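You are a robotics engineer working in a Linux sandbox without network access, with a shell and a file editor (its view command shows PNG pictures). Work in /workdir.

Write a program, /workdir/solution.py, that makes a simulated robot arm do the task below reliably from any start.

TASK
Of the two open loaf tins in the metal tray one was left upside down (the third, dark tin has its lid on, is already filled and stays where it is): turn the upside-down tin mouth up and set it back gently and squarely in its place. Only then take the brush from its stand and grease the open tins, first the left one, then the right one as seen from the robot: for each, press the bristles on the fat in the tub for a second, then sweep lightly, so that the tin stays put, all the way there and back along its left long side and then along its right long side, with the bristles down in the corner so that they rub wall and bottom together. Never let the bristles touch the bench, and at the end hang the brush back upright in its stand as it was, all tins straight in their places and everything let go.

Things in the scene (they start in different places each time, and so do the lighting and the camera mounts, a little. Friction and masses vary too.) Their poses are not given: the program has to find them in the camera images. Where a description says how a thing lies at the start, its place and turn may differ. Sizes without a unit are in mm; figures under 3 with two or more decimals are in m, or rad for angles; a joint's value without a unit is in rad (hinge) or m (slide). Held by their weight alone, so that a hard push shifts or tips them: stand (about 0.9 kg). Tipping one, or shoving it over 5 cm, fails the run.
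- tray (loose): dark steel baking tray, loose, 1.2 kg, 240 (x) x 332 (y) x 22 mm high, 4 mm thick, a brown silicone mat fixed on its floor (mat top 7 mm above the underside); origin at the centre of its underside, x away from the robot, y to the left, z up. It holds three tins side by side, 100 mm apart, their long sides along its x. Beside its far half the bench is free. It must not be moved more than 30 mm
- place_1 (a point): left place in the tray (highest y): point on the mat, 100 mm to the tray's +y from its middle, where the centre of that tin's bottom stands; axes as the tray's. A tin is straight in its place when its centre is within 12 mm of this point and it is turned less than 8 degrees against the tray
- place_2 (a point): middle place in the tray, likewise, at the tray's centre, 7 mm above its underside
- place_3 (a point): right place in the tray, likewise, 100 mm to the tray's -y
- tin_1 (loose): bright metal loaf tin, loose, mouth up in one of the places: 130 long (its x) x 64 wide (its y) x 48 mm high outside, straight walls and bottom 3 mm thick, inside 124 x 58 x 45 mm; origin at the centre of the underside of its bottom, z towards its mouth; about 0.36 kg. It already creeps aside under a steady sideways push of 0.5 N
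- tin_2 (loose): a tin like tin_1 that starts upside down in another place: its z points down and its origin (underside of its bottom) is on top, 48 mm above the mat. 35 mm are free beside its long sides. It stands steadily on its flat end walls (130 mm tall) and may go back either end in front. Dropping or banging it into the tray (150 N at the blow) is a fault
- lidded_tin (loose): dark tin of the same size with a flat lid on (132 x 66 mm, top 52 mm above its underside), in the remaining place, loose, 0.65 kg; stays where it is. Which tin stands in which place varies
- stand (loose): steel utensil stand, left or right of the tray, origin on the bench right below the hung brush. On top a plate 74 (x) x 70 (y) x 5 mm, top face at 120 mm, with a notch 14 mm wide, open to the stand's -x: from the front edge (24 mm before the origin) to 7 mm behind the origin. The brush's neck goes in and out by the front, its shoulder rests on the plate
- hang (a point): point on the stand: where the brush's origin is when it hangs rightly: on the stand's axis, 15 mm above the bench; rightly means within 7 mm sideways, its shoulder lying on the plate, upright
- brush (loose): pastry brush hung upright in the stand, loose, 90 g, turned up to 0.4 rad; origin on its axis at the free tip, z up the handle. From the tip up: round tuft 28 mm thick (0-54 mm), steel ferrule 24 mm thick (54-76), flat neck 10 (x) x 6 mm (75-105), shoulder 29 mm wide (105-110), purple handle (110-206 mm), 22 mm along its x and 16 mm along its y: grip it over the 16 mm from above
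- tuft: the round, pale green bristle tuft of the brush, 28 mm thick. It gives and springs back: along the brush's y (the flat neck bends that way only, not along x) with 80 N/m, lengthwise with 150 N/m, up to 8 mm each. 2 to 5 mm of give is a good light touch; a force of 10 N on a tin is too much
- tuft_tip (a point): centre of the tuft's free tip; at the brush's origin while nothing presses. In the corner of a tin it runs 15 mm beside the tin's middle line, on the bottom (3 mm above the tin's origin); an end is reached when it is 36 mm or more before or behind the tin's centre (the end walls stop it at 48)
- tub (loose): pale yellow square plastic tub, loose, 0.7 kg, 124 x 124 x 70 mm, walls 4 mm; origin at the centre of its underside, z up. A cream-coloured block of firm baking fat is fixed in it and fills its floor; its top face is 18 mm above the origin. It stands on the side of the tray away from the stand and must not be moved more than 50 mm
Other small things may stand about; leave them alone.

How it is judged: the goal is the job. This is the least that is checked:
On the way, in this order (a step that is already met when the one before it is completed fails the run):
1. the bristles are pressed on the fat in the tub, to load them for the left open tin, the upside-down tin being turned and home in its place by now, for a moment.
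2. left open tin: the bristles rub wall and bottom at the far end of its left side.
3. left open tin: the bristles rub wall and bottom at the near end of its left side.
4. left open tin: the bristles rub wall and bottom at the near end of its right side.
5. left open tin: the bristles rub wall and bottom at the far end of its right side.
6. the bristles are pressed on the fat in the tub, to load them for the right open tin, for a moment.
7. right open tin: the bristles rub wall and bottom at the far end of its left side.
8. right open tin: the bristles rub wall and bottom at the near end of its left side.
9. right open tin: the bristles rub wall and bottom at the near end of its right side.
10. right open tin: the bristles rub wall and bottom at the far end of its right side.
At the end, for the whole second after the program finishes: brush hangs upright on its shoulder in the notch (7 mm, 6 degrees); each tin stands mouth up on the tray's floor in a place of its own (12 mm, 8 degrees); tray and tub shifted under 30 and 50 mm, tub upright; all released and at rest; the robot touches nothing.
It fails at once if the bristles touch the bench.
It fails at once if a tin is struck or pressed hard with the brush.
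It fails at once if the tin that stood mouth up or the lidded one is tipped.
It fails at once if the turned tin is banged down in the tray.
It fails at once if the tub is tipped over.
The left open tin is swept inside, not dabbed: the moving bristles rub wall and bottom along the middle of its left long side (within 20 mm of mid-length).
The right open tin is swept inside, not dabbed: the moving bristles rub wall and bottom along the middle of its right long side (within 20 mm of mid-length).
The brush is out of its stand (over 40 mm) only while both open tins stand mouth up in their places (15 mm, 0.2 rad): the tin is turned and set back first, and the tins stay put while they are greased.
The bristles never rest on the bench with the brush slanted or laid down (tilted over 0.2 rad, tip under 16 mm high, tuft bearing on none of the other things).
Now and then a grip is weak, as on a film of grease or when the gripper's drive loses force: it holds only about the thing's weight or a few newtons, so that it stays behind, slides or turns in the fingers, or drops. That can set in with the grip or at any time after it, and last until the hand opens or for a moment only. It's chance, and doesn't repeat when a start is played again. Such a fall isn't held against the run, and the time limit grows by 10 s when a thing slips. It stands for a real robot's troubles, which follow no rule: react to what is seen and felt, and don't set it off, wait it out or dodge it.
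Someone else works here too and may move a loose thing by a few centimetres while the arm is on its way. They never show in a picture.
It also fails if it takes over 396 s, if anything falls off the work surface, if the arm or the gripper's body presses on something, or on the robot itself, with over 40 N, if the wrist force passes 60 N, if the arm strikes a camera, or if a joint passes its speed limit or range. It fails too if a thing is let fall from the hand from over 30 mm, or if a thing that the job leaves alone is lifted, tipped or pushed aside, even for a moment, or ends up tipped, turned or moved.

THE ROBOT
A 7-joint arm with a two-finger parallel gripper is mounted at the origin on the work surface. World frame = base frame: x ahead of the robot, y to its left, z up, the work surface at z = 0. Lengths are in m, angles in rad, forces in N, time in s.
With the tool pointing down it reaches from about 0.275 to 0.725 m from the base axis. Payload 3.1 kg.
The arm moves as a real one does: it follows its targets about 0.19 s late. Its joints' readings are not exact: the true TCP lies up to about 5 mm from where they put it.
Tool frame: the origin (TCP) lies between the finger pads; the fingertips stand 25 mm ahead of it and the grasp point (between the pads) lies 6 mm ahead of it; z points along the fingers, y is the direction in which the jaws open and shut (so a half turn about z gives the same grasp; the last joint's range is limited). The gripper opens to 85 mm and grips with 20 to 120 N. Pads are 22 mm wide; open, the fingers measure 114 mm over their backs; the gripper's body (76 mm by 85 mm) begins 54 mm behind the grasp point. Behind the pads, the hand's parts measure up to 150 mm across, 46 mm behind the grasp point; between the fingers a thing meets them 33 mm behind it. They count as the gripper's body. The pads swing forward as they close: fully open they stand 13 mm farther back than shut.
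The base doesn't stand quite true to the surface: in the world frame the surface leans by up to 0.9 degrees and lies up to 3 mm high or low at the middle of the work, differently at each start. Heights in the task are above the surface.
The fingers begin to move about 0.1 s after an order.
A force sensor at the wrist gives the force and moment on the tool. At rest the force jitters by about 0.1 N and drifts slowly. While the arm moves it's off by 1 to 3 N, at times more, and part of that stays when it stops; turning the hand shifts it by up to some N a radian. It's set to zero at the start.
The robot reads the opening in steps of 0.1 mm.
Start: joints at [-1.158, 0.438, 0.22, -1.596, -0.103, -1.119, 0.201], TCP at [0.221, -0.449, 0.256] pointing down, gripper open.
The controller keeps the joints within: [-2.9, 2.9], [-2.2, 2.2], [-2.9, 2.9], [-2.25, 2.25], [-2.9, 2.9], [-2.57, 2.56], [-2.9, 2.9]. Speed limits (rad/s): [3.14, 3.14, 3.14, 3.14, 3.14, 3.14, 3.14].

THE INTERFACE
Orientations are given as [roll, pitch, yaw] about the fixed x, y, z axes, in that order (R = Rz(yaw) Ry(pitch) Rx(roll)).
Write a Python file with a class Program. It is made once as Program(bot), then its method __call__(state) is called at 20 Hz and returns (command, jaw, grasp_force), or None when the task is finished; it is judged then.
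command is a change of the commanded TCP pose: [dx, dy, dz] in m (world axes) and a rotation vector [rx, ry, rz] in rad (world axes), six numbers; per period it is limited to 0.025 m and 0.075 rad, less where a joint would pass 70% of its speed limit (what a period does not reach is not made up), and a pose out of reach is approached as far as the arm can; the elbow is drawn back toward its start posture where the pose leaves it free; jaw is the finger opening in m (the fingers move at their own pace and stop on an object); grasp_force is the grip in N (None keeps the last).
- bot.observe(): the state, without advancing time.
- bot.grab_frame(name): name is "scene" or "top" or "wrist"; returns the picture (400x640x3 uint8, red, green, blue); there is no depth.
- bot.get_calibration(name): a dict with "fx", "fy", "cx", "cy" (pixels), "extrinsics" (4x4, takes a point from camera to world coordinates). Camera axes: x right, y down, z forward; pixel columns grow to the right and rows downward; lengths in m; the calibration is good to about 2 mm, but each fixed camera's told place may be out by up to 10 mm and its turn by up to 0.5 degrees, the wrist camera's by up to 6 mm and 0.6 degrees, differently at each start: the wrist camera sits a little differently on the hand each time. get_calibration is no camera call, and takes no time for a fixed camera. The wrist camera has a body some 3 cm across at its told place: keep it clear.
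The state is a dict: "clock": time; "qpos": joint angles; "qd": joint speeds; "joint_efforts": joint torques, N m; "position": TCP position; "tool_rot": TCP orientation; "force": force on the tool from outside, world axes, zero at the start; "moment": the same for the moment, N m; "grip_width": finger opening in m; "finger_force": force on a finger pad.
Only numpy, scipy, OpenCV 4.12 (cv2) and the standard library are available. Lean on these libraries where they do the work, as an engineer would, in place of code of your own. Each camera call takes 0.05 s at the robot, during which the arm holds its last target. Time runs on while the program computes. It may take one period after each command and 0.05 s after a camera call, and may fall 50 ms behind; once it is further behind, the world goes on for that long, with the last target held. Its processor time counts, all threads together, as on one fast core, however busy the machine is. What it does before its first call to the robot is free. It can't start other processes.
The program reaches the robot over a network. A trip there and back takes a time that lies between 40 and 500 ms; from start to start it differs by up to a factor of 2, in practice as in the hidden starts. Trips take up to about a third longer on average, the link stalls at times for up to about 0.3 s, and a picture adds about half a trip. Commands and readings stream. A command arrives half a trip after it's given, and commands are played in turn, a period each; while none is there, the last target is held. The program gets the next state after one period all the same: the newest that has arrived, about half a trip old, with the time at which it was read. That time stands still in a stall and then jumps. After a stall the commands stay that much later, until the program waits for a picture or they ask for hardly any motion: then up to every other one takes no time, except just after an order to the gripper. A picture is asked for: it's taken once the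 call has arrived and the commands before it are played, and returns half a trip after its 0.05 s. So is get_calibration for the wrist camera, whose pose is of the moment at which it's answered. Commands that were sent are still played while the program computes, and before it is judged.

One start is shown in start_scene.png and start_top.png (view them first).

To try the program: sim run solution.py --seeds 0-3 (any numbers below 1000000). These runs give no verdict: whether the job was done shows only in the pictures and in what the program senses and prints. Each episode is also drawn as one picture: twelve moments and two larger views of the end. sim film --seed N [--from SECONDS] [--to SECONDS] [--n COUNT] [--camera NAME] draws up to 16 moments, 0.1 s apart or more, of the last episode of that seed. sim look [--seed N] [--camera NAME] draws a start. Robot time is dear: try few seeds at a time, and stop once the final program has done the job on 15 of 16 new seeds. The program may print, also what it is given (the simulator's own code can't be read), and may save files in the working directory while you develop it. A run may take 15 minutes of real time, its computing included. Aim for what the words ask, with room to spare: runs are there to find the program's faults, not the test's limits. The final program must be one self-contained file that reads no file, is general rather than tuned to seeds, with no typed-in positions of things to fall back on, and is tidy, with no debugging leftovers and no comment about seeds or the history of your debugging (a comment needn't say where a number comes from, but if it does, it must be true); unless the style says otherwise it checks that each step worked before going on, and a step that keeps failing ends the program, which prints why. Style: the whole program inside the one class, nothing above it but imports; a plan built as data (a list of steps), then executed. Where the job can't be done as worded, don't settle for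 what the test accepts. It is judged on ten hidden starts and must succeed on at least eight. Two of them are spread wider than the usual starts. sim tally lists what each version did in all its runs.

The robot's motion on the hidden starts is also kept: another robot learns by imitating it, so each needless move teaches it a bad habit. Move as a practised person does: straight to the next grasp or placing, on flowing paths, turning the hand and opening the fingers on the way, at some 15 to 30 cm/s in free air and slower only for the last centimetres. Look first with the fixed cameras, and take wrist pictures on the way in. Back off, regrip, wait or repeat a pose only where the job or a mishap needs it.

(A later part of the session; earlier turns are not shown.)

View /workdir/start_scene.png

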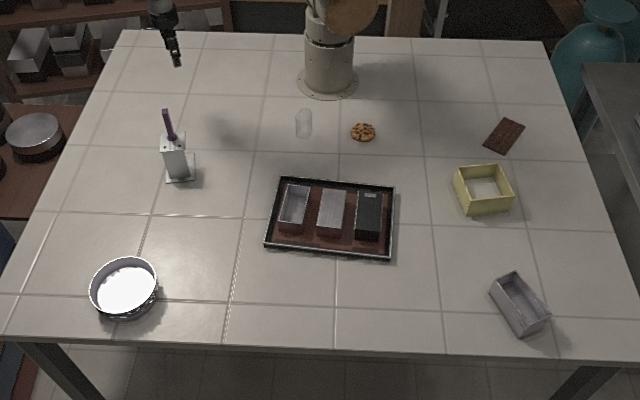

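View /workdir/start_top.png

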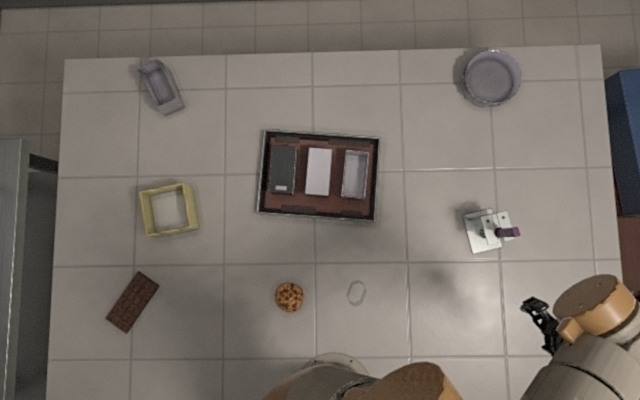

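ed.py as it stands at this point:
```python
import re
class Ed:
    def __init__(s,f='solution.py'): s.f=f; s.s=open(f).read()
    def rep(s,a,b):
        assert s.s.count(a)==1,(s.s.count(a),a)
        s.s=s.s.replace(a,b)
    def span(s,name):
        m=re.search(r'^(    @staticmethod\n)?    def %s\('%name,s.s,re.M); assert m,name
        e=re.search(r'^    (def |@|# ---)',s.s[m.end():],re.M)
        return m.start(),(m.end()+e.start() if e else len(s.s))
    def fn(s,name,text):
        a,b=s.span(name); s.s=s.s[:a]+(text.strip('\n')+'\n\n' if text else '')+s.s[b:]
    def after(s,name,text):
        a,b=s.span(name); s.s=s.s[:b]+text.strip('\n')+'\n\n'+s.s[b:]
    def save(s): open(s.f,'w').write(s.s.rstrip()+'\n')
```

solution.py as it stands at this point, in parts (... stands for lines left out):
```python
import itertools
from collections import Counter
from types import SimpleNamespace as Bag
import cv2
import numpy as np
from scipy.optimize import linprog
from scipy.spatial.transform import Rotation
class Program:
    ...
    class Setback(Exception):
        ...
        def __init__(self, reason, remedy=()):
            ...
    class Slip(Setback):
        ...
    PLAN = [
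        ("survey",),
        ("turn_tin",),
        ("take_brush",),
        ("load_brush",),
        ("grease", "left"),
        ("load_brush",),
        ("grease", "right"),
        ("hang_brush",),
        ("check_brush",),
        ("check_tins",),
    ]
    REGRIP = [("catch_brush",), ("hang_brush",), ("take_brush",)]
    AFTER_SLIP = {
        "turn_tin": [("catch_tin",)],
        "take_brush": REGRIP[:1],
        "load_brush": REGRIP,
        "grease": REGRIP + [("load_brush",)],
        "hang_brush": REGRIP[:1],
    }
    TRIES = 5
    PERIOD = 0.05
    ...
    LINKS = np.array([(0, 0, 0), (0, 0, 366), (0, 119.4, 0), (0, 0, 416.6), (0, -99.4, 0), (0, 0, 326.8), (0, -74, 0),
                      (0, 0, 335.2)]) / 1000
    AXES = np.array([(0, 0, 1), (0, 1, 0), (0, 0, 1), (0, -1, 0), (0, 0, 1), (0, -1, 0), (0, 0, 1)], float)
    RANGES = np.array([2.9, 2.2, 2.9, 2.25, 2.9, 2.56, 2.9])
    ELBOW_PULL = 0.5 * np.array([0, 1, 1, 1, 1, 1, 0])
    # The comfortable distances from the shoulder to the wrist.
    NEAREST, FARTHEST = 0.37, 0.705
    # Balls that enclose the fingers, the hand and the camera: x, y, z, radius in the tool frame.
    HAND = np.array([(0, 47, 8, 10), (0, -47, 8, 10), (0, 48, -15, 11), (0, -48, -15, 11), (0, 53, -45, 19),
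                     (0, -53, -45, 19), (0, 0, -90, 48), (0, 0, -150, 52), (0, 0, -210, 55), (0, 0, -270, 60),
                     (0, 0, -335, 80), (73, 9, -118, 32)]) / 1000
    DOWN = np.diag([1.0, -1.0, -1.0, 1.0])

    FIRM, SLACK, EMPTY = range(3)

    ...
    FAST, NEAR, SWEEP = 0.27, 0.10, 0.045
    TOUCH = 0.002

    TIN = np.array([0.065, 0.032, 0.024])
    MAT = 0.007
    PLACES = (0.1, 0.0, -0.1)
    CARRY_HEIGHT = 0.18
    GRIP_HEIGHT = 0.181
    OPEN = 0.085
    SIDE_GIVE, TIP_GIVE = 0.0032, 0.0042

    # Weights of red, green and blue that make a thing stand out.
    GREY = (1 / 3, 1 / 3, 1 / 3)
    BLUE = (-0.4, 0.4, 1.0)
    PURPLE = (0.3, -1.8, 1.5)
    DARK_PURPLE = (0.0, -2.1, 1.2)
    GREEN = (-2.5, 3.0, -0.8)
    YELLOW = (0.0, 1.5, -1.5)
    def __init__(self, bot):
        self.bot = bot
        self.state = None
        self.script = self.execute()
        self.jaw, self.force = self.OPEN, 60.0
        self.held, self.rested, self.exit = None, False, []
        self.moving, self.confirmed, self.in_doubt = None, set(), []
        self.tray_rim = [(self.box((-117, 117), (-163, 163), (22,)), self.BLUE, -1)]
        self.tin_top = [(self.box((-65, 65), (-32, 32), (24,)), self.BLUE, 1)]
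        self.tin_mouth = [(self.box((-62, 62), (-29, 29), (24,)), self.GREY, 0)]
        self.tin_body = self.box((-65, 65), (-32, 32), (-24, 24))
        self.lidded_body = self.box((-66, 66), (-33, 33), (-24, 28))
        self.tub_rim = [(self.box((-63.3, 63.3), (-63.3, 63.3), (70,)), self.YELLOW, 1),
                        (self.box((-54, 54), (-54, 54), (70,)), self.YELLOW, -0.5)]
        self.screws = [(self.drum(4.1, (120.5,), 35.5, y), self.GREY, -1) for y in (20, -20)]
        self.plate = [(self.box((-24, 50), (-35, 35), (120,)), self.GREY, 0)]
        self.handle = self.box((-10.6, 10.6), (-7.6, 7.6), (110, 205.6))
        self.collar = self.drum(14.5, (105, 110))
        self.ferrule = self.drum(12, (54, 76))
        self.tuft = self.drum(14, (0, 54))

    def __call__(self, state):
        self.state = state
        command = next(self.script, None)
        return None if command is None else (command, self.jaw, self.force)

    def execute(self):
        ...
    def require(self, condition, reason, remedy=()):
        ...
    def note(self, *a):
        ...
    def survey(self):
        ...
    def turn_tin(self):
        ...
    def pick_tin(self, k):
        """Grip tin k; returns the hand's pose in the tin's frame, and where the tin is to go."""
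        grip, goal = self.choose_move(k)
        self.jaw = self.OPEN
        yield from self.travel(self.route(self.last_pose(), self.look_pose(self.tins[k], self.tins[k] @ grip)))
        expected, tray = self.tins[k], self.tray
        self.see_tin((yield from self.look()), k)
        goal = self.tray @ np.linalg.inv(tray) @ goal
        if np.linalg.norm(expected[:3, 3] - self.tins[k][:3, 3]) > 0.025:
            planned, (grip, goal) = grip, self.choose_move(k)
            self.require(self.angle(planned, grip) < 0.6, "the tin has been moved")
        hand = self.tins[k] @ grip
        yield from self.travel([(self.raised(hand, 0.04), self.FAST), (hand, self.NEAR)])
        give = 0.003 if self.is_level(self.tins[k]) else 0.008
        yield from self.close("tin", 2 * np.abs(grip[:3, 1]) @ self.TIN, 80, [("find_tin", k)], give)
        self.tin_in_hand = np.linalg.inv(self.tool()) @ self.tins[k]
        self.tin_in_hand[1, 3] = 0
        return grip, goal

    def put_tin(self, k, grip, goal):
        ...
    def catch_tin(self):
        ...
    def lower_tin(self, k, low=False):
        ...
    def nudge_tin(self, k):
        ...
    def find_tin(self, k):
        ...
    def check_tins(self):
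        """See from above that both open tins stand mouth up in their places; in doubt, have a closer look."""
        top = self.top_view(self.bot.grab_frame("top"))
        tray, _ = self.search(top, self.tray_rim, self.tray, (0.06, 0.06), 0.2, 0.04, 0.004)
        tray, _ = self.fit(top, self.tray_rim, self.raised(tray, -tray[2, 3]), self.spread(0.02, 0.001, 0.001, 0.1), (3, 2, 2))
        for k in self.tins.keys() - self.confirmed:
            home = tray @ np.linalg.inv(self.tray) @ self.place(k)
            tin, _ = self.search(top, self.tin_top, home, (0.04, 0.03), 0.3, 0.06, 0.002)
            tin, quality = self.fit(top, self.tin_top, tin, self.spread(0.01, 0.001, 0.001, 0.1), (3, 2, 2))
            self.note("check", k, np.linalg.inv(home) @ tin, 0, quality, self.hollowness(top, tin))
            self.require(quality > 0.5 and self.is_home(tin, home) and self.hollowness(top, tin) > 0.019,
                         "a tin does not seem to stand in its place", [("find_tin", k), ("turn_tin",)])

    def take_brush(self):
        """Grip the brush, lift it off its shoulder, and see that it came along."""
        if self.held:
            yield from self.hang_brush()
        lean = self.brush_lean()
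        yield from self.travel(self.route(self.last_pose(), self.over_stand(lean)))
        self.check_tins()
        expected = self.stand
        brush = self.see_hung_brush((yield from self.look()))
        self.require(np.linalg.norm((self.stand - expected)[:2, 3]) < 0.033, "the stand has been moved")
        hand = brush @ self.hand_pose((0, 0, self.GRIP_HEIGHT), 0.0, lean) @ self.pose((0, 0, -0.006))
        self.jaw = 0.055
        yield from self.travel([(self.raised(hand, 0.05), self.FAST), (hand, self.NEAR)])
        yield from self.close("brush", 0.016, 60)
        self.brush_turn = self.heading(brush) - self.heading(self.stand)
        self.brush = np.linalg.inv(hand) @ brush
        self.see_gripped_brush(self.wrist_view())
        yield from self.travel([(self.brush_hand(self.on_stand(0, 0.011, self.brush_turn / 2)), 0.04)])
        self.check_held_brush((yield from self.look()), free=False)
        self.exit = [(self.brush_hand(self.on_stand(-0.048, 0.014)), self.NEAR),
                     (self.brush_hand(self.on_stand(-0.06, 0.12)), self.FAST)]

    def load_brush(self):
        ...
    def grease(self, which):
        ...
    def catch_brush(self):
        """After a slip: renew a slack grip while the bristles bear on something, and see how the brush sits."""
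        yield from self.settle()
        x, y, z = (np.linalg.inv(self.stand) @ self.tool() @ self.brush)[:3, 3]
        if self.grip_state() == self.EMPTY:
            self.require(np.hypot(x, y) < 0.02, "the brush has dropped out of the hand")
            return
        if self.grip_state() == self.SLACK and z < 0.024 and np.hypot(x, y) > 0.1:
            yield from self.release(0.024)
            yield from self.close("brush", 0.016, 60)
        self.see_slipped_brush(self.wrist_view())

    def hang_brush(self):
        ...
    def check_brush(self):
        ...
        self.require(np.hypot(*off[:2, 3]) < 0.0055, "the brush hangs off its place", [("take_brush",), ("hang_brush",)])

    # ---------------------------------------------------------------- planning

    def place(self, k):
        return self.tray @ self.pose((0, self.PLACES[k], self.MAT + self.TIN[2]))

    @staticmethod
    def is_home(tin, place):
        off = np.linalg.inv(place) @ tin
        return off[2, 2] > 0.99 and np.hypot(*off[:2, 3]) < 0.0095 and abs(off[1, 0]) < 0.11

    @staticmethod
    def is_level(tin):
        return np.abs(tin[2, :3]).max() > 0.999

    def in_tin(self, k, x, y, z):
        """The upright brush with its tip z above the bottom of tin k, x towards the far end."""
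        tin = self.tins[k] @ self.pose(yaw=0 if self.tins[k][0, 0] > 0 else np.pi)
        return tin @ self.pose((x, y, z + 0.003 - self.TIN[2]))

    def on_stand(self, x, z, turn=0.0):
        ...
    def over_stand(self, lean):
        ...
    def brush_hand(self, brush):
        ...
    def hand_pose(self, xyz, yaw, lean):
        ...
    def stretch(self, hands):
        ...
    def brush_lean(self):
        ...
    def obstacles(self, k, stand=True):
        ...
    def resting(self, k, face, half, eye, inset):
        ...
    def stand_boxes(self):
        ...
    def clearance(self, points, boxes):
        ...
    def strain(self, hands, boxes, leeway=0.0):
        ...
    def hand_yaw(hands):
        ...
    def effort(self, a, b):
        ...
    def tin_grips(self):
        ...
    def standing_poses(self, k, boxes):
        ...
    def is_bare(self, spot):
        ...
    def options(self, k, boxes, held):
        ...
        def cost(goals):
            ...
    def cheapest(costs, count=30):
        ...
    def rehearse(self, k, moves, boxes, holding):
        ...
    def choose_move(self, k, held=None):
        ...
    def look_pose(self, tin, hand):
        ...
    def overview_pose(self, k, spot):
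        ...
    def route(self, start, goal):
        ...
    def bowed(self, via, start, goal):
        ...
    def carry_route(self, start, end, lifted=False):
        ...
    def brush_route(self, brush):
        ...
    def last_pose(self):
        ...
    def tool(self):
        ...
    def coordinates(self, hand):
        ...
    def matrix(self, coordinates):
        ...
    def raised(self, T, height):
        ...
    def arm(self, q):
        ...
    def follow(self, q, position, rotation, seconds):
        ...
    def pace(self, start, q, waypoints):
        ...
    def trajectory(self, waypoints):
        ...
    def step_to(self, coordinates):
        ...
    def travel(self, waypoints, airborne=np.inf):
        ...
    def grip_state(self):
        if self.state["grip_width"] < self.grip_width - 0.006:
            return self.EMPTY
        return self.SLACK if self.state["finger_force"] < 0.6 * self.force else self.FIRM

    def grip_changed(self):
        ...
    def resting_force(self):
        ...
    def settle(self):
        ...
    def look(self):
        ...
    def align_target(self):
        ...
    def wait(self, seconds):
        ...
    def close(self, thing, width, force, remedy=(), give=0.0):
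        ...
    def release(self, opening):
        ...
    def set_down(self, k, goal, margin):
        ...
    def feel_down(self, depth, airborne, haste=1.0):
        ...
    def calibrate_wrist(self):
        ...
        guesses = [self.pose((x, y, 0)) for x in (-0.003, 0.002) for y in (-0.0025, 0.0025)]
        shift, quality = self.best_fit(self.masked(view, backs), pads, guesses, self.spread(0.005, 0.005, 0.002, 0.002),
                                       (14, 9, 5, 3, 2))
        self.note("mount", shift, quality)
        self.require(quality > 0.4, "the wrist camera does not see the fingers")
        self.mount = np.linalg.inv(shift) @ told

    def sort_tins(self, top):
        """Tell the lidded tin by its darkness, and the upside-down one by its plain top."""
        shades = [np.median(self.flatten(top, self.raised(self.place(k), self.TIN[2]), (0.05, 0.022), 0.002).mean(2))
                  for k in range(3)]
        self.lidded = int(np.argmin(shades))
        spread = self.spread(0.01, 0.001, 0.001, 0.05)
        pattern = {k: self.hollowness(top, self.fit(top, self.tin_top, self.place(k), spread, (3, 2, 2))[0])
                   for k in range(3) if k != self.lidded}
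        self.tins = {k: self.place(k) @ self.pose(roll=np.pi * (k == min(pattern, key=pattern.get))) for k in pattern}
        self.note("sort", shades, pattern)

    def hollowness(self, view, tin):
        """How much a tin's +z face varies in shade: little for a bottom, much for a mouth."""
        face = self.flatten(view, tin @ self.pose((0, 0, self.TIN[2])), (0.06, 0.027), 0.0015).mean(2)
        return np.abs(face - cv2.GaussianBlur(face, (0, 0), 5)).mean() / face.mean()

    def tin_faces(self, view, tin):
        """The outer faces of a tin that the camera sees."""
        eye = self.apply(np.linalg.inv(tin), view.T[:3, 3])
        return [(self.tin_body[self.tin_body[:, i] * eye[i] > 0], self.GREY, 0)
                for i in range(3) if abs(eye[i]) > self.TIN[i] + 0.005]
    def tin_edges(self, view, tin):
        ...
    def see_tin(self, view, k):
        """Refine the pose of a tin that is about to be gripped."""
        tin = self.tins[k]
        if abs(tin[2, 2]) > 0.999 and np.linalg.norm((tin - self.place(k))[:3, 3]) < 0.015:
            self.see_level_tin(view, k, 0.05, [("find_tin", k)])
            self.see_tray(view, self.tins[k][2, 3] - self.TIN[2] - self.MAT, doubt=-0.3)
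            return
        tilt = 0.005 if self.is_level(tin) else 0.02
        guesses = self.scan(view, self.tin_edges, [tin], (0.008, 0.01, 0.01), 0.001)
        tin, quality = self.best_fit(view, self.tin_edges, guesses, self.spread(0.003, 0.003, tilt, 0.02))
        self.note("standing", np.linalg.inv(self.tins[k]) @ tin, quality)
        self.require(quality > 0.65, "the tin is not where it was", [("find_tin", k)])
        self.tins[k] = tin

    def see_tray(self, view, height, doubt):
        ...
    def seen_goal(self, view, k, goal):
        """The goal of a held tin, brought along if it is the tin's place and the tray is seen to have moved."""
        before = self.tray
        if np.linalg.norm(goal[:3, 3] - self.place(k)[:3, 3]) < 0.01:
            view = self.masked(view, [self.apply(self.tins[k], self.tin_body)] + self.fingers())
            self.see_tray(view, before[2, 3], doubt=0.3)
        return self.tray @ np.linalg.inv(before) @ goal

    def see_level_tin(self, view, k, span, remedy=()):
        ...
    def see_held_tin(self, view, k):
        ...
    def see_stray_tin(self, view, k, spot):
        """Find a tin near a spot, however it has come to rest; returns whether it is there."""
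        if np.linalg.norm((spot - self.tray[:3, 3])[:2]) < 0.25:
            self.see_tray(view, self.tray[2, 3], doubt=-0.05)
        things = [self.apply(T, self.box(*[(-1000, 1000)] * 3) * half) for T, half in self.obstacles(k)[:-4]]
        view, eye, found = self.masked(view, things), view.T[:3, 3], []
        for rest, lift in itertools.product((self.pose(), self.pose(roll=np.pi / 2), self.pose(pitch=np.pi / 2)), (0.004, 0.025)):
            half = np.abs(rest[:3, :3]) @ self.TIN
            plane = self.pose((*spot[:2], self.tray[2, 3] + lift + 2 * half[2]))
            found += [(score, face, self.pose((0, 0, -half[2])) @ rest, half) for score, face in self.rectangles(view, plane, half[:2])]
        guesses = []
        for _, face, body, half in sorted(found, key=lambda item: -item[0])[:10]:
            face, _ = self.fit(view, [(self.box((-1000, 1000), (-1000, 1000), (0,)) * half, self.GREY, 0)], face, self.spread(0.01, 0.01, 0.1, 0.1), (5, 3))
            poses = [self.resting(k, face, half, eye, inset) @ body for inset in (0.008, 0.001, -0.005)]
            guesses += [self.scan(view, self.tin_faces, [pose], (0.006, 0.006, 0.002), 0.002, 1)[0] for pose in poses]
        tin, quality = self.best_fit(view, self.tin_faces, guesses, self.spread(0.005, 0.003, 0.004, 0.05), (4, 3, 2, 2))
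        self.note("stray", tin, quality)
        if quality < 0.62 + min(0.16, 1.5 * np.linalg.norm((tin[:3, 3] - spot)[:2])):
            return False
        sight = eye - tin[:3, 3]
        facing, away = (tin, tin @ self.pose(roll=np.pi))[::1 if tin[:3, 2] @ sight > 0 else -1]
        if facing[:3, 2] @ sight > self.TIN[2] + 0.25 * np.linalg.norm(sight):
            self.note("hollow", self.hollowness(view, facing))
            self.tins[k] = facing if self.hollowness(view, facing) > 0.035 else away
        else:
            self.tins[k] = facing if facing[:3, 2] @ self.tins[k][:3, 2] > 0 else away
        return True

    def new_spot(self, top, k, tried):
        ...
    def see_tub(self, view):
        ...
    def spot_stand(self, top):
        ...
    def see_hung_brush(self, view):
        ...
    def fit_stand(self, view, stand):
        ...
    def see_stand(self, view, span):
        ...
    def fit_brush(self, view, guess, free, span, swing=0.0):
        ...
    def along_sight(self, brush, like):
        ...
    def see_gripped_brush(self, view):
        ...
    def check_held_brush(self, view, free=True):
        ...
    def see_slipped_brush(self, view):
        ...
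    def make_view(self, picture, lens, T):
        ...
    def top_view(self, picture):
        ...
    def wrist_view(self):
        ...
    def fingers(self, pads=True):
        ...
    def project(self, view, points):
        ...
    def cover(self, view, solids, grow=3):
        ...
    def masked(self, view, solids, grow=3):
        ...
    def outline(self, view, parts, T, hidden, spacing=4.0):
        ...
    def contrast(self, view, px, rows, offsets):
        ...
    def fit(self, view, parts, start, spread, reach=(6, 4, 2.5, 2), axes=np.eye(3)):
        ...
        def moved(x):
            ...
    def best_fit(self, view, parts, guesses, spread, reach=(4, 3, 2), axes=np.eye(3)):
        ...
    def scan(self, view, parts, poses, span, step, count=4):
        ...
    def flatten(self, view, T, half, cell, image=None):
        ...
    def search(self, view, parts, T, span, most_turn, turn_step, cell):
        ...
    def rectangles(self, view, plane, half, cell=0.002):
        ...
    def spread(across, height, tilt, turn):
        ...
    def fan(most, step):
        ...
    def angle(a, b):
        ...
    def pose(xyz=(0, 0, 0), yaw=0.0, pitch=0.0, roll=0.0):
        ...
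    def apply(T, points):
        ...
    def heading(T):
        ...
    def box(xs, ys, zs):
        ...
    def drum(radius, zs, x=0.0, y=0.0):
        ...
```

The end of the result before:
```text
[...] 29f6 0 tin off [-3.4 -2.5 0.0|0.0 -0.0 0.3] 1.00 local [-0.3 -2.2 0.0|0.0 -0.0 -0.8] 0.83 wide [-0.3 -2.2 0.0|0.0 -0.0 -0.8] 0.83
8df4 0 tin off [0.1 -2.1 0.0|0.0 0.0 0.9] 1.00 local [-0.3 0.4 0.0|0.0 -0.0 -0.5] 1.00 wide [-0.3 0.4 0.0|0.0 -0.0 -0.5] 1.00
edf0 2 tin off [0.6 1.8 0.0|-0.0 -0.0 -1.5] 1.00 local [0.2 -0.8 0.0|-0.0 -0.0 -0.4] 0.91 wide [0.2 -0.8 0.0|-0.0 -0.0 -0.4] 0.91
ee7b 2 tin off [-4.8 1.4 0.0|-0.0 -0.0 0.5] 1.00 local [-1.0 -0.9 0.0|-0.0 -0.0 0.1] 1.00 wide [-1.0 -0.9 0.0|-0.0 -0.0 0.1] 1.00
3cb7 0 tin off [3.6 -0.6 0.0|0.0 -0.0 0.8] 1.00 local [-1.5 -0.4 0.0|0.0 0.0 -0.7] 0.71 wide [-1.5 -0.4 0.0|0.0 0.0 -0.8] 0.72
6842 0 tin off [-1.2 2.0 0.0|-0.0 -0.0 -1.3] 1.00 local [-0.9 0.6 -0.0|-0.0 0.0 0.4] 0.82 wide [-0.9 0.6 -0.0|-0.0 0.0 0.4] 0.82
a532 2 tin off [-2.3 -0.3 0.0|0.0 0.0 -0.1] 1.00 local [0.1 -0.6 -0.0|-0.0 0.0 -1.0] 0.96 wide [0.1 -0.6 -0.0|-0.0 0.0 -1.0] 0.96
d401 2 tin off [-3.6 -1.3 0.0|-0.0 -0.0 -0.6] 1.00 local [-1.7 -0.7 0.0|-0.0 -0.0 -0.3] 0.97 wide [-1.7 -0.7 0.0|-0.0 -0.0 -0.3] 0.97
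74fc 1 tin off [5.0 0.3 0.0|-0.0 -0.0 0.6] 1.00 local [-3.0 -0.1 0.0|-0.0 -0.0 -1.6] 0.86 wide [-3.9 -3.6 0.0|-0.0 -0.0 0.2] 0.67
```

```bash
cd /workdir && cat > e8.py <<'E'
from ed import Ed
e=Ed()
e.fn('see_tray','''
    def shift_tray(self, shift):
        """Move the tray in mind, and with it the tins that are not being handled."""
        self.tray = shift @ self.tray
        for k in self.tins.keys() - {self.moving}:
            self.tins[k] = shift @ self.tins[k]

    def see_tray(self, view):
        """Follow the tray if its rim is clearly seen somewhere else."""
        fits, spread = [], self.spread(0.01, 0.0001, 0.001, 0.05)
        for guess in (self.tray, self.search(view, self.tray_rim, self.tray, (0.06, 0.06), 0.24, 0.04, 0.004)[0]):
            tins = [self.apply(guess @ self.pose((0, y, self.MAT + self.TIN[2])), self.lidded_body) for y in self.PLACES]
            fits.append(self.fit(self.masked(view, tins), self.tray_rim, guess, spread, (7, 4, 3, 2)))
        (_, as_thought), (tray, quality) = fits
        self.note("tray", np.linalg.inv(self.tray) @ tray, as_thought, quality)
        if quality > max(0.68, as_thought + (0.3 if self.held else 0.1)) and self.distance(tray, self.tray) > 0.012:
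            self.shift_tray(tray @ np.linalg.inv(self.tray))
''')
e.rep('''            self.see_tray(view, self.tins[k][2, 3] - self.TIN[2] - self.MAT, doubt=-0.3)
''','''            self.shift_tray(self.pose((self.tins[k] - tin)[:3, 3]))
            self.see_tray(view)
''')
e.rep("self.see_tray(view, before[2, 3], doubt=0.3)","self.see_tray(view)")
e.rep("self.see_tray(view, self.tray[2, 3], doubt=-0.05)","self.see_tray(view)")
e.after('spread','''
    @staticmethod
    def distance(a, b):
        return np.linalg.norm(a[:3, 3] - b[:3, 3])
''')
e.fn('sort_tins','''
    def sort_tins(self, top):
        """Tell the lidded tin by its darkness, and the upside-down one by its plain top."""
        shades = [np.median(self.flatten(top, self.raised(self.place(k), self.TIN[2]), (0.05, 0.022), 0.002).mean(2))
                  for k in range(3)]
        self.lidded = int(np.argmin(shades))
        self.tins = {k: self.place(k) for k in range(3) if k != self.lidded}
        seen = {k: self.spot_tin(top, place, 0.012)[0] for k, place in self.tins.items()}
        turned = min(seen, key=lambda k: self.hollowness(top, seen[k]))
        self.tins[turned] = seen[turned] @ self.pose(roll=np.pi)
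        self.note("sort", shades, [self.hollowness(top, t) for t in seen.values()])

    def spot_tin(self, top, place, span):
        tin, _ = self.search(top, self.tin_top, place, (span, span), 0.24, 0.06, 0.002)
        return self.fit(top, self.tin_top, tin, self.spread(0.01, 0.0001, 0.001, 0.1), (3, 2, 2))
''')
e.rep('''            tin, _ = self.search(top, self.tin_top, home, (0.04, 0.03), 0.3, 0.06, 0.002)
            tin, quality = self.fit(top, self.tin_top, tin, self.spread(0.01, 0.001, 0.001, 0.1), (3, 2, 2))
''','''            tin, quality = self.spot_tin(top, home, 0.03)
''')
e.fn('close','''
    def close(self, thing, width, give=0.0, remedy=()):
        """Close the fingers softly on a thing of a known width; opens them again if it is not held.

        The pads swing forward as they squeeze, which the hand can take up by rising by give.
        """
        self.jaw = width + 0.005
        yield from self.wait(0.25)
        for gap in (0.0032, 0.0014, -0.0004):
            self.jaw = width + gap
            yield self.step_to(self.target + (0, 0, give / 3, 0, 0, 0))
        self.jaw = 0.0
        for _ in range(round((self.delay + 1.0) / self.PERIOD)):
            before = self.state["grip_width"]
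            yield np.zeros(6)
            if self.state["finger_force"] > 0.9 * self.FORCE and before - self.state["grip_width"] < 0.0001:
                break
        self.note("closed", self.state["grip_width"], self.state["finger_force"])
        self.held, self.grip_width, self.grip_noted = thing, self.state["grip_width"], self.FIRM
        there = abs(self.grip_width - width) < 0.004
        if not there or self.grip_state() != self.FIRM:
            yield from self.release(self.OPEN)
            self.exit = [] if there else [(self.raised(self.last_pose(), 0.06), 0.18)]
            raise self.Setback(f"the fingers do not get hold of the {thing}", () if there else remedy)
''')
e.rep('80, [("find_tin", k)], give)','give, [("find_tin", k)])')
e.s=e.s.replace('self.close("brush", 0.016, 60)','self.close("brush", 0.016)').replace("0.6 * self.force","0.6 * self.FORCE").replace("(command, self.jaw, self.force)","(command, self.jaw, self.FORCE)").replace("self.jaw, self.force = self.OPEN, 60.0","self.jaw = self.OPEN").replace("    OPEN = 0.085\n","    OPEN, FORCE = 0.085, 65.0\n")
e.rep("(0, 47, 8, 10), (0, -47, 8, 10), (0, 48, -15, 11), (0, -48, -15, 11)","(0, 47, 8, 9), (0, -47, 8, 9), (0, 48, -15, 10), (0, -48, -15, 10)")
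e.save()
E
python3 e8.py; sed -n 1,420p solution.py
```

```text
import itertools
from collections import Counter
from types import SimpleNamespace as Bag

import cv2
import numpy as np
from scipy.optimize import linprog
from scipy.spatial.transform import Rotation


class Program:
    """Turns the upside-down loaf tin over, greases both open tins and hangs the brush back.

    Poses are 4x4 matrices in metres; the shapes given to box() and drum() are in millimetres.
    A tin's frame lies at the middle of its box, with z towards the mouth.
    """

    class Setback(Exception):
        """A step did not work; the remedy is the steps to do before trying it again."""

        def __init__(self, reason, remedy=()):
            super().__init__(reason)
            self.remedy = list(remedy)

    class Slip(Setback):
        """The held thing has moved in the fingers, or the grip has gone slack."""

    PLAN = [
        ("survey",),
        ("turn_tin",),
        ("take_brush",),
        ("load_brush",),
        ("grease", "left"),
        ("load_brush",),
        ("grease", "right"),
        ("hang_brush",),
        ("check_brush",),
        ("check_tins",),
    ]
    REGRIP = [("catch_brush",), ("hang_brush",), ("take_brush",)]
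    AFTER_SLIP = {
        "turn_tin": [("catch_tin",)],
        "take_brush": REGRIP[:1],
        "load_brush": REGRIP,
        "grease": REGRIP + [("load_brush",)],
        "hang_brush": REGRIP[:1],
    }
    TRIES = 5
    PERIOD = 0.05

    # The arm: the offset before each joint and before the TCP, the joint axes, ranges and resting posture.
    LINKS = np.array([(0, 0, 0), (0, 0, 366), (0, 119.4, 0), (0, 0, 416.6), (0, -99.4, 0), (0, 0, 326.8), (0, -74, 0),
                      (0, 0, 335.2)]) / 1000
    AXES = np.array([(0, 0, 1), (0, 1, 0), (0, 0, 1), (0, -1, 0), (0, 0, 1), (0, -1, 0), (0, 0, 1)], float)
    RANGES = np.array([2.9, 2.2, 2.9, 2.25, 2.9, 2.56, 2.9])
    ELBOW_PULL = 0.5 * np.array([0, 1, 1, 1, 1, 1, 0])
    # The comfortable distances from the shoulder to the wrist.
    NEAREST, FARTHEST = 0.37, 0.705
    # Balls that enclose the fingers, the hand and the camera: x, y, z, radius in the tool frame.
    HAND = np.array([(0, 47, 8, 9), (0, -47, 8, 9), (0, 48, -15, 10), (0, -48, -15, 10), (0, 53, -45, 19),
                     (0, -53, -45, 19), (0, 0, -90, 48), (0, 0, -150, 52), (0, 0, -210, 55), (0, 0, -270, 60),
                     (0, 0, -335, 80), (73, 9, -118, 32)]) / 1000
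    DOWN = np.diag([1.0, -1.0, -1.0, 1.0])

    FIRM, SLACK, EMPTY = range(3)

    # Speeds of the TCP.
    FAST, NEAR, SWEEP = 0.27, 0.10, 0.045
    TOUCH = 0.002

    TIN = np.array([0.065, 0.032, 0.024])
    MAT = 0.007
    PLACES = (0.1, 0.0, -0.1)
    CARRY_HEIGHT = 0.18
    GRIP_HEIGHT = 0.181
    OPEN, FORCE = 0.085, 65.0
    SIDE_GIVE, TIP_GIVE = 0.0032, 0.0042

    # Weights of red, green and blue that make a thing stand out.
    GREY = (1 / 3, 1 / 3, 1 / 3)
    BLUE = (-0.4, 0.4, 1.0)
    PURPLE = (0.3, -1.8, 1.5)
    DARK_PURPLE = (0.0, -2.1, 1.2)
    GREEN = (-2.5, 3.0, -0.8)
    YELLOW = (0.0, 1.5, -1.5)

    def __init__(self, bot):
        self.bot = bot
        self.state = None
        self.script = self.execute()
        self.jaw = self.OPEN
        self.held, self.rested, self.exit = None, False, []
        self.moving, self.confirmed, self.in_doubt = None, set(), []
        self.tray_rim = [(self.box((-117, 117), (-163, 163), (22,)), self.BLUE, -1)]
        self.tin_top = [(self.box((-65, 65), (-32, 32), (24,)), self.BLUE, 1)]
        self.tin_mouth = [(self.box((-62, 62), (-29, 29), (24,)), self.GREY, 0)]
        self.tin_body = self.box((-65, 65), (-32, 32), (-24, 24))
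        self.lidded_body = self.box((-66, 66), (-33, 33), (-24, 28))
        self.tub_rim = [(self.box((-63.3, 63.3), (-63.3, 63.3), (70,)), self.YELLOW, 1),
                        (self.box((-54, 54), (-54, 54), (70,)), self.YELLOW, -0.5)]
        self.screws = [(self.drum(4.1, (120.5,), 35.5, y), self.GREY, -1) for y in (20, -20)]
        self.plate = [(self.box((-24, 50), (-35, 35), (120,)), self.GREY, 0)]
        self.handle = self.box((-10.6, 10.6), (-7.6, 7.6), (110, 205.6))
        self.collar = self.drum(14.5, (105, 110))
        self.ferrule = self.drum(12, (54, 76))
        self.tuft = self.drum(14, (0, 54))

    def __call__(self, state):
        self.state = state
        command = next(self.script, None)
        return None if command is None else (command, self.jaw, self.FORCE)

    def execute(self):
        """Work through the plan; after a setback its remedy comes first, and then the step again."""
        todo, failures = list(self.PLAN), Counter()
        while todo:
            name, *arguments = step = todo[0]
            try:
                yield from getattr(self, name)(*arguments) or ()
                todo.pop(0)
            except self.Setback as setback:
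                print(f"{self.state['clock']:.1f} s, {name}: {setback}")
                failures[step] += 1
                if failures[step] == self.TRIES:
                    print(f"Stopped: {name} keeps failing.")
                    return
                slipped = isinstance(setback, self.Slip) and not setback.remedy
                todo[:0] = self.AFTER_SLIP.get(name, []) if slipped else setback.remedy
        print("Done.")

    def require(self, condition, reason, remedy=()):
        if not condition:
            raise self.Setback(reason, remedy)

    def note(self, *a):
        pass

    # ---------------------------------------------------------------- steps

    def survey(self):
        """Find everything with the top camera, and calibrate the wrist camera on the fingers."""
        self.target = self.coordinates(self.tool())
        self.target[3:5] = 0
        self.posture, self.aside = self.state["qpos"].copy(), self.matrix(self.target)
        picture = self.bot.grab_frame("top")
        self.white = np.median(picture[100:300, 100:540].reshape(-1, 3), axis=0).astype(np.float32)
        top = self.bench = self.top_view(picture)
        self.calibrate_wrist()
        tray, score = self.search(top, self.tray_rim, self.pose((0.56, 0, 0)), (0.24, 0.3), 0.6, 0.04, 0.004)
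        self.require(score > 0.35, "the tray is not in sight")
        self.tray, _ = self.fit(top, self.tray_rim, tray, self.spread(0.02, 0.001, 0.001, 0.1), (3, 2, 2))
        self.sort_tins(top)
        self.tub, score = self.search(top, self.tub_rim, self.pose((0.5, 0, 0)), (0.35, 0.62), 0.78, 0.13, 0.005)
        self.require(score > 0.15, "the tub is not in sight")
        self.stand = self.spot_stand(top)
        self.first_tray = self.tray
        self.note("survey", self.tray, self.tub, self.stand, self.lidded)

    def turn_tin(self):
        """Bring the open tins home mouth up; an upside-down one is stood on its end on the way."""
        for k in self.tins:
            for _ in range(4):
                if not self.is_home(self.tins[k], self.place(k)):
                    self.moving = k
                    self.confirmed.discard(k)
                    grip, goal = yield from self.pick_tin(k)
                    yield from self.put_tin(k, grip, goal)
            self.require(self.is_home(self.tins[k], self.place(k)), "the tin does not come home", [("find_tin", k)])

    def pick_tin(self, k):
        """Grip tin k; returns the hand's pose in the tin's frame, and where the tin is to go."""
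        grip, goal = self.choose_move(k)
        self.jaw = self.OPEN
        yield from self.travel(self.route(self.last_pose(), self.look_pose(self.tins[k], self.tins[k] @ grip)))
        expected, tray = self.tins[k], self.tray
        self.see_tin((yield from self.look()), k)
        goal = self.tray @ np.linalg.inv(tray) @ goal
        if np.linalg.norm(expected[:3, 3] - self.tins[k][:3, 3]) > 0.025:
            planned, (grip, goal) = grip, self.choose_move(k)
            self.require(self.angle(planned, grip) < 0.6, "the tin has been moved")
        hand = self.tins[k] @ grip
        yield from self.travel([(self.raised(hand, 0.04), self.FAST), (hand, self.NEAR)])
        give = 0.003 if self.is_level(self.tins[k]) else 0.008
        yield from self.close("tin", 2 * np.abs(grip[:3, 1]) @ self.TIN, give, [("find_tin", k)])
        self.tin_in_hand = np.linalg.inv(self.tool()) @ self.tins[k]
        self.tin_in_hand[1, 3] = 0
        return grip, goal

    def put_tin(self, k, grip, goal):
        """Carry the tin over its goal, see that it still sits as it was gripped, and set it down."""
        yield from self.travel(self.carry_route(self.last_pose(), goal @ grip))
        view = yield from self.look()
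        if self.see_held_tin(view, k) > 0.06:
            raise self.Slip("the tin has turned in the fingers")
        yield from self.set_down(k, self.seen_goal(view, k, goal), 0.004)

    def catch_tin(self):
        """After a slip: put the tin down the nearest way, or look for it if it has left the hand."""
        k, goal = self.moving, None
        for attempt in range(3 if self.held else 0):
            view = yield from self.look()
            turn = self.see_held_tin(view, k)
            lowest = self.apply(self.tins[k], self.tin_body)[:, 2].min() - self.tray[2, 3] - self.MAT
            if turn == np.inf or lowest < (0.004 if self.grip_state() == self.FIRM else 0.03):
                yield from self.lower_tin(k, turn < np.inf)
                yield from self.find_tin(k)
                return
            if attempt == 2 or attempt and turn < 0.06:
                yield from self.set_down(k, self.seen_goal(view, k, goal), 0.004 + 0.03 * min(turn, 0.3))
                return
            grip, goal = self.choose_move(k, np.linalg.inv(self.tin_in_hand))
            yield from self.travel(self.carry_route(self.last_pose(), goal @ grip, lifted=True))

    def lower_tin(self, k, low=False):
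        """Let a tin down where it is until it bears, and let go; one that is low goes onto its nearest face."""
        if self.grip_state() != self.EMPTY:
            height, airborne = self.target[2] - self.tray[2, 3], self.resting_force()
            up = np.abs(self.tins[k][2, :3]).argmax()
            hand = np.linalg.inv(self.tin_in_hand)[up, 3] * np.sign(self.tins[k][2, up]) + self.TIN[up] + self.MAT
            start = hand + 0.006 if low else self.CARRY_HEIGHT
            yield from self.travel([(self.raised(self.last_pose(), min(start - height, 0)), 0.03)], airborne)
            yield from self.feel_down(0.004 if low else min(start, height) - 0.045, airborne, 1.5)
        self.tins[k] = self.pose(self.state["position"] - self.tins[k][:3, 3]) @ self.tins[k]
        yield from self.release(self.OPEN)

    def nudge_tin(self, k):
        """Draw a lying tin that is hemmed in towards the robot with shut fingers, so that its near end stands free."""
        tin, boxes = self.tins[k], self.obstacles(k)
        self.require(self.is_level(tin) and abs(tin[2, 0]) < 0.5, "the tin cannot be slid free")
        top = self.pose(tin[:3, 3] + (0, 0, np.abs(tin[2, :3]) @ self.TIN), self.heading(tin) + np.pi * (tin[0, 0] < 0))
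        ways = np.arange(0, 0.056, 0.005)
        ends = np.array([self.apply(top, self.box((-65 - 1000 * way,), (-22, 0, 22), (-40,))) for way in ways])
        way = ways[np.cumprod(self.clearance(ends, boxes).min(1) > 0.003).sum() - 1]
        at = lambda x, z: top @ self.hand_pose((x, 0, z), 0, 0.25) @ self.pose((0, 0, -0.025))
        self.jaw = 0.0
        yield from self.travel(self.route(self.last_pose(), at(0.088, 0.05)))
        yield from self.travel([(at(0.088, -0.015), self.NEAR), (at(0.072 - way, -0.015), 0.03)], self.resting_force())
        self.tins[k] = self.pose(-way * top[:3, 0]) @ tin
        self.exit = [(at(0.08 - way, 0.06), self.NEAR)]

    def find_tin(self, k):
        """Look for a tin where it was last; failing that, where the top camera sees something new."""
        self.moving, self.jaw = k, self.OPEN
        self.exit = self.exit or [(self.raised(self.last_pose(), np.clip(0.2 - self.target[2], 0, 0.07)), 0.18)]
        spot, tried = self.tins[k][:3, 3], []
        for attempt in range(4):
            if attempt:
                yield from self.travel(self.route(self.last_pose(), self.aside))
                yield from self.settle()
                spot = self.new_spot(self.top_view(self.bot.grab_frame("top")), k, tried)
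                tried.append(spot)
            yield from self.travel(self.route(self.last_pose(), self.overview_pose(k, spot)))
            if self.see_stray_tin((yield from self.look()), k, spot):
                self.confirmed.add(k)
                return
        raise self.Setback("the tin is nowhere to be seen")

    def check_tins(self):
        """See from above that both open tins stand mouth up in their places; in doubt, have a closer look."""
        top = self.top_view(self.bot.grab_frame("top"))
        tray, _ = self.search(top, self.tray_rim, self.tray, (0.06, 0.06), 0.2, 0.04, 0.004)
        tray, _ = self.fit(top, self.tray_rim, self.raised(tray, -tray[2, 3]), self.spread(0.02, 0.001, 0.001, 0.1), (3, 2, 2))
        for k in self.tins.keys() - self.confirmed:
            home = tray @ np.linalg.inv(self.tray) @ self.place(k)
            tin, quality = self.spot_tin(top, home, 0.03)
            self.note("check", k, np.linalg.inv(home) @ tin, 0, quality, self.hollowness(top, tin))
            self.require(quality > 0.5 and self.is_home(tin, home) and self.hollowness(top, tin) > 0.019,
                         "a tin does not seem to stand in its place", [("find_tin", k), ("turn_tin",)])

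    def take_brush(self):
        """Grip the brush, lift it off its shoulder, and see that it came along."""
        if self.held:
            yield from self.hang_brush()
        lean = self.brush_lean()
        yield from self.travel(self.route(self.last_pose(), self.over_stand(lean)))
        self.check_tins()
        expected = self.stand
        brush = self.see_hung_brush((yield from self.look()))
        self.require(np.linalg.norm((self.stand - expected)[:2, 3]) < 0.033, "the stand has been moved")
        hand = brush @ self.hand_pose((0, 0, self.GRIP_HEIGHT), 0.0, lean) @ self.pose((0, 0, -0.006))
        self.jaw = 0.055
        yield from self.travel([(self.raised(hand, 0.05), self.FAST), (hand, self.NEAR)])
        yield from self.close("brush", 0.016)
        self.brush_turn = self.heading(brush) - self.heading(self.stand)
        self.brush = np.linalg.inv(hand) @ brush
        self.see_gripped_brush(self.wrist_view())
        yield from self.travel([(self.brush_hand(self.on_stand(0, 0.011, self.brush_turn / 2)), 0.04)])
        self.check_held_brush((yield from self.look()), free=False)
        self.exit = [(self.brush_hand(self.on_stand(-0.048, 0.014)), self.NEAR),
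                     (self.brush_hand(self.on_stand(-0.06, 0.12)), self.FAST)]

    def load_brush(self):
        """Press the bristles on the fat for a second."""
        yaw = np.arctan2(self.tub[1, 3], self.tub[0, 3]) / 2
        yield from self.travel(self.brush_route(self.pose((*self.tub[:2, 3], 0.1), yaw)))
        view = yield from self.look()
        self.check_held_brush(view)
        self.see_tub(view)
        free = self.resting_force()
        at = lambda z: self.brush_hand(self.pose(self.apply(self.tub, (0, 0, 0.018 + z)), yaw))
        way = [(at(0.05), self.FAST), (at(0.008), 0.15)]
        for depth in (0.005, 0.007, 0.009):
            yield from self.travel(way + [(at(-depth), 0.03)])
            yield from self.settle()
            way, forces = [], []
            for _ in range(round(1 / self.PERIOD)):
                yield np.zeros(6)
                forces.append(self.state["force"][2] - free)
            self.note("fat", np.mean(forces[5:]) / 0.15, np.linalg.inv(self.tub) @ self.tool() @ self.brush)
            if np.mean(forces[5:]) > 0.2:
                self.exit = [(at(0.082), 0.2)]
                return
        raise self.Setback("the bristles do not meet the fat")

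    def grease(self, which):
        """Sweep there and back along the left long side of a tin, then along its right."""
        k = (min if which == "left" else max)(self.tins)
        yield from self.travel(self.brush_route(self.in_tin(k, -0.025, 0, 0.075)))
        view = yield from self.look()
        self.check_held_brush(view)
        self.see_level_tin(view, k, 0.05)
        free = self.resting_force()
        at = lambda x, y, z: self.brush_hand(self.in_tin(k, x, y, z))
        way = [(at(-0.034, 0.004, 0.05), self.FAST), (at(-0.038, 0.008, 0.008), self.NEAR)]
        depth = -self.TIP_GIVE
        for side in (1, -1):
            wall = side * (0.015 + self.SIDE_GIVE)
            corner = at(-0.041, wall, depth)
            yield from self.travel(way + [(corner, 0.03)])
            view = yield from self.look()
            self.check_held_brush(view, free=False)
            self.see_level_tin(view, k, 0)
            self.note("corner", (self.resting_force() - free) / 0.15, np.linalg.inv(self.in_tin(k, 0, 0, 0)) @ self.tool() @ self.brush)
            self.require(np.abs((at(-0.041, wall, depth) - corner)[:3, 3]).max() < 0.007, "the tin has shifted")
            if self.resting_force() - free > 4:
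                depth += 0.003
            yield from self.travel([(at(x, wall, depth), self.SWEEP) for x in (-0.036, 0.0425)])
            # The arm dips as it reverses, which the small lift at the far end takes up.
            yield from self.travel([(at(x, wall, depth + lift), self.SWEEP)
                                    for x, lift in ((0.038, 0.002), (0.025, 0), (-0.0425, 0))])
            way = [(at(-0.040, -0.008, -0.001), self.SWEEP)]
        self.in_doubt = [("load_brush",), ("grease", which)]
        self.exit = [(at(-0.036, -0.006, 0.006), self.SWEEP), (at(-0.028, 0, 0.06), 0.15),
                     (at(-0.02, 0, 0.09), self.FAST)]

    def catch_brush(self):
        """After a slip: renew a slack grip while the bristles bear on something, and see how the brush sits."""
        yield from self.settle()
        x, y, z = (np.linalg.inv(self.stand) @ self.tool() @ self.brush)[:3, 3]
        if self.grip_state() == self.EMPTY:
            self.require(np.hypot(x, y) < 0.02, "the brush has dropped out of the hand")
            return
        if self.grip_state() == self.SLACK and z < 0.024 and np.hypot(x, y) > 0.1:
            yield from self.release(0.024)
            yield from self.close("brush", 0.016)
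        self.see_slipped_brush(self.wrist_view())

    def hang_brush(self):
        """Slide the brush's neck into the notch, lower it on its shoulder and let go."""
        at = lambda *where: self.brush_hand(self.on_stand(*where))
        if self.held and self.grip_state() != self.EMPTY:
            x, y, z = (np.linalg.inv(self.stand) @ self.last_pose() @ self.brush)[:3, 3]
            if np.hypot(x, y) > 0.065 or z > 0.1:
                yield from self.travel(self.brush_route(self.on_stand(-0.055, 0.12)))
                view = yield from self.look()
                self.check_held_brush(view)
                height = self.stand[2, 3]
                self.see_stand(view, 0.06)
                self.stand[2, 3] = height
                x = -0.052
            way = [(at(x, 0.014), 0.2), (at(max(x, -0.03), 0.012), self.NEAR), (at(0, 0.010), 0.06)] * int(x < -0.004)
            yield from self.travel(way + [(at(0, 0.0015, self.brush_turn), 0.025)])
            yield from self.wait(0.2)
        yield from self.release(self.OPEN)
        self.exit = [(self.raised(self.last_pose(), 0.055), 0.18)]

    def check_brush(self):
        yield from self.travel([(self.raised(self.last_pose(), 0.025 * bool(self.exit)), 0.18)])
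        brush = self.see_hung_brush((yield from self.look()))
        off = np.linalg.inv(self.stand) @ brush
        self.require(np.hypot(*off[:2, 3]) < 0.0055, "the brush hangs off its place", [("take_brush",), ("hang_brush",)])

    # ---------------------------------------------------------------- planning

    def place(self, k):
        return self.tray @ self.pose((0, self.PLACES[k], self.MAT + self.TIN[2]))

    @staticmethod
    def is_home(tin, place):
        off = np.linalg.inv(place) @ tin
        return off[2, 2] > 0.99 and np.hypot(*off[:2, 3]) < 0.0095 and abs(off[1, 0]) < 0.11

    @staticmethod
    def is_level(tin):
        return np.abs(tin[2, :3]).max() > 0.999

    def in_tin(self, k, x, y, z):
        """The upright brush with its tip z above the bottom of tin k, x towards the far end."""
        tin = self.tins[k] @ self.pose(yaw=0 if self.tins[k][0, 0] > 0 else np.pi)
        return tin @ self.pose((x, y, z + 0.003 - self.TIN[2]))

    def on_stand(self, x, z, turn=0.0):
        """The brush x behind and z above its hanging place."""
        return self.stand @ self.pose((x, 0, 0.015 + z), turn)

    def over_stand(self, lean):
        return self.hand_pose(self.apply(self.stand, (-0.005, 0, 0.28)), 0.0, lean)

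    def brush_hand(self, brush):
        return brush @ np.linalg.inv(self.brush)

    def hand_pose(self, xyz, yaw, lean):
        """The hand pointing down, then leant so that it points ahead."""
        return self.pose(xyz, yaw, -lean) @ self.DOWN

    def stretch(self, hands):
        """The distance from the shoulder to the wrist."""
        return np.linalg.norm(hands[..., :3, 3] - hands[..., :3, :3] @ self.LINKS[7] - self.LINKS[1], axis=-1)

    def brush_lean(self):
```

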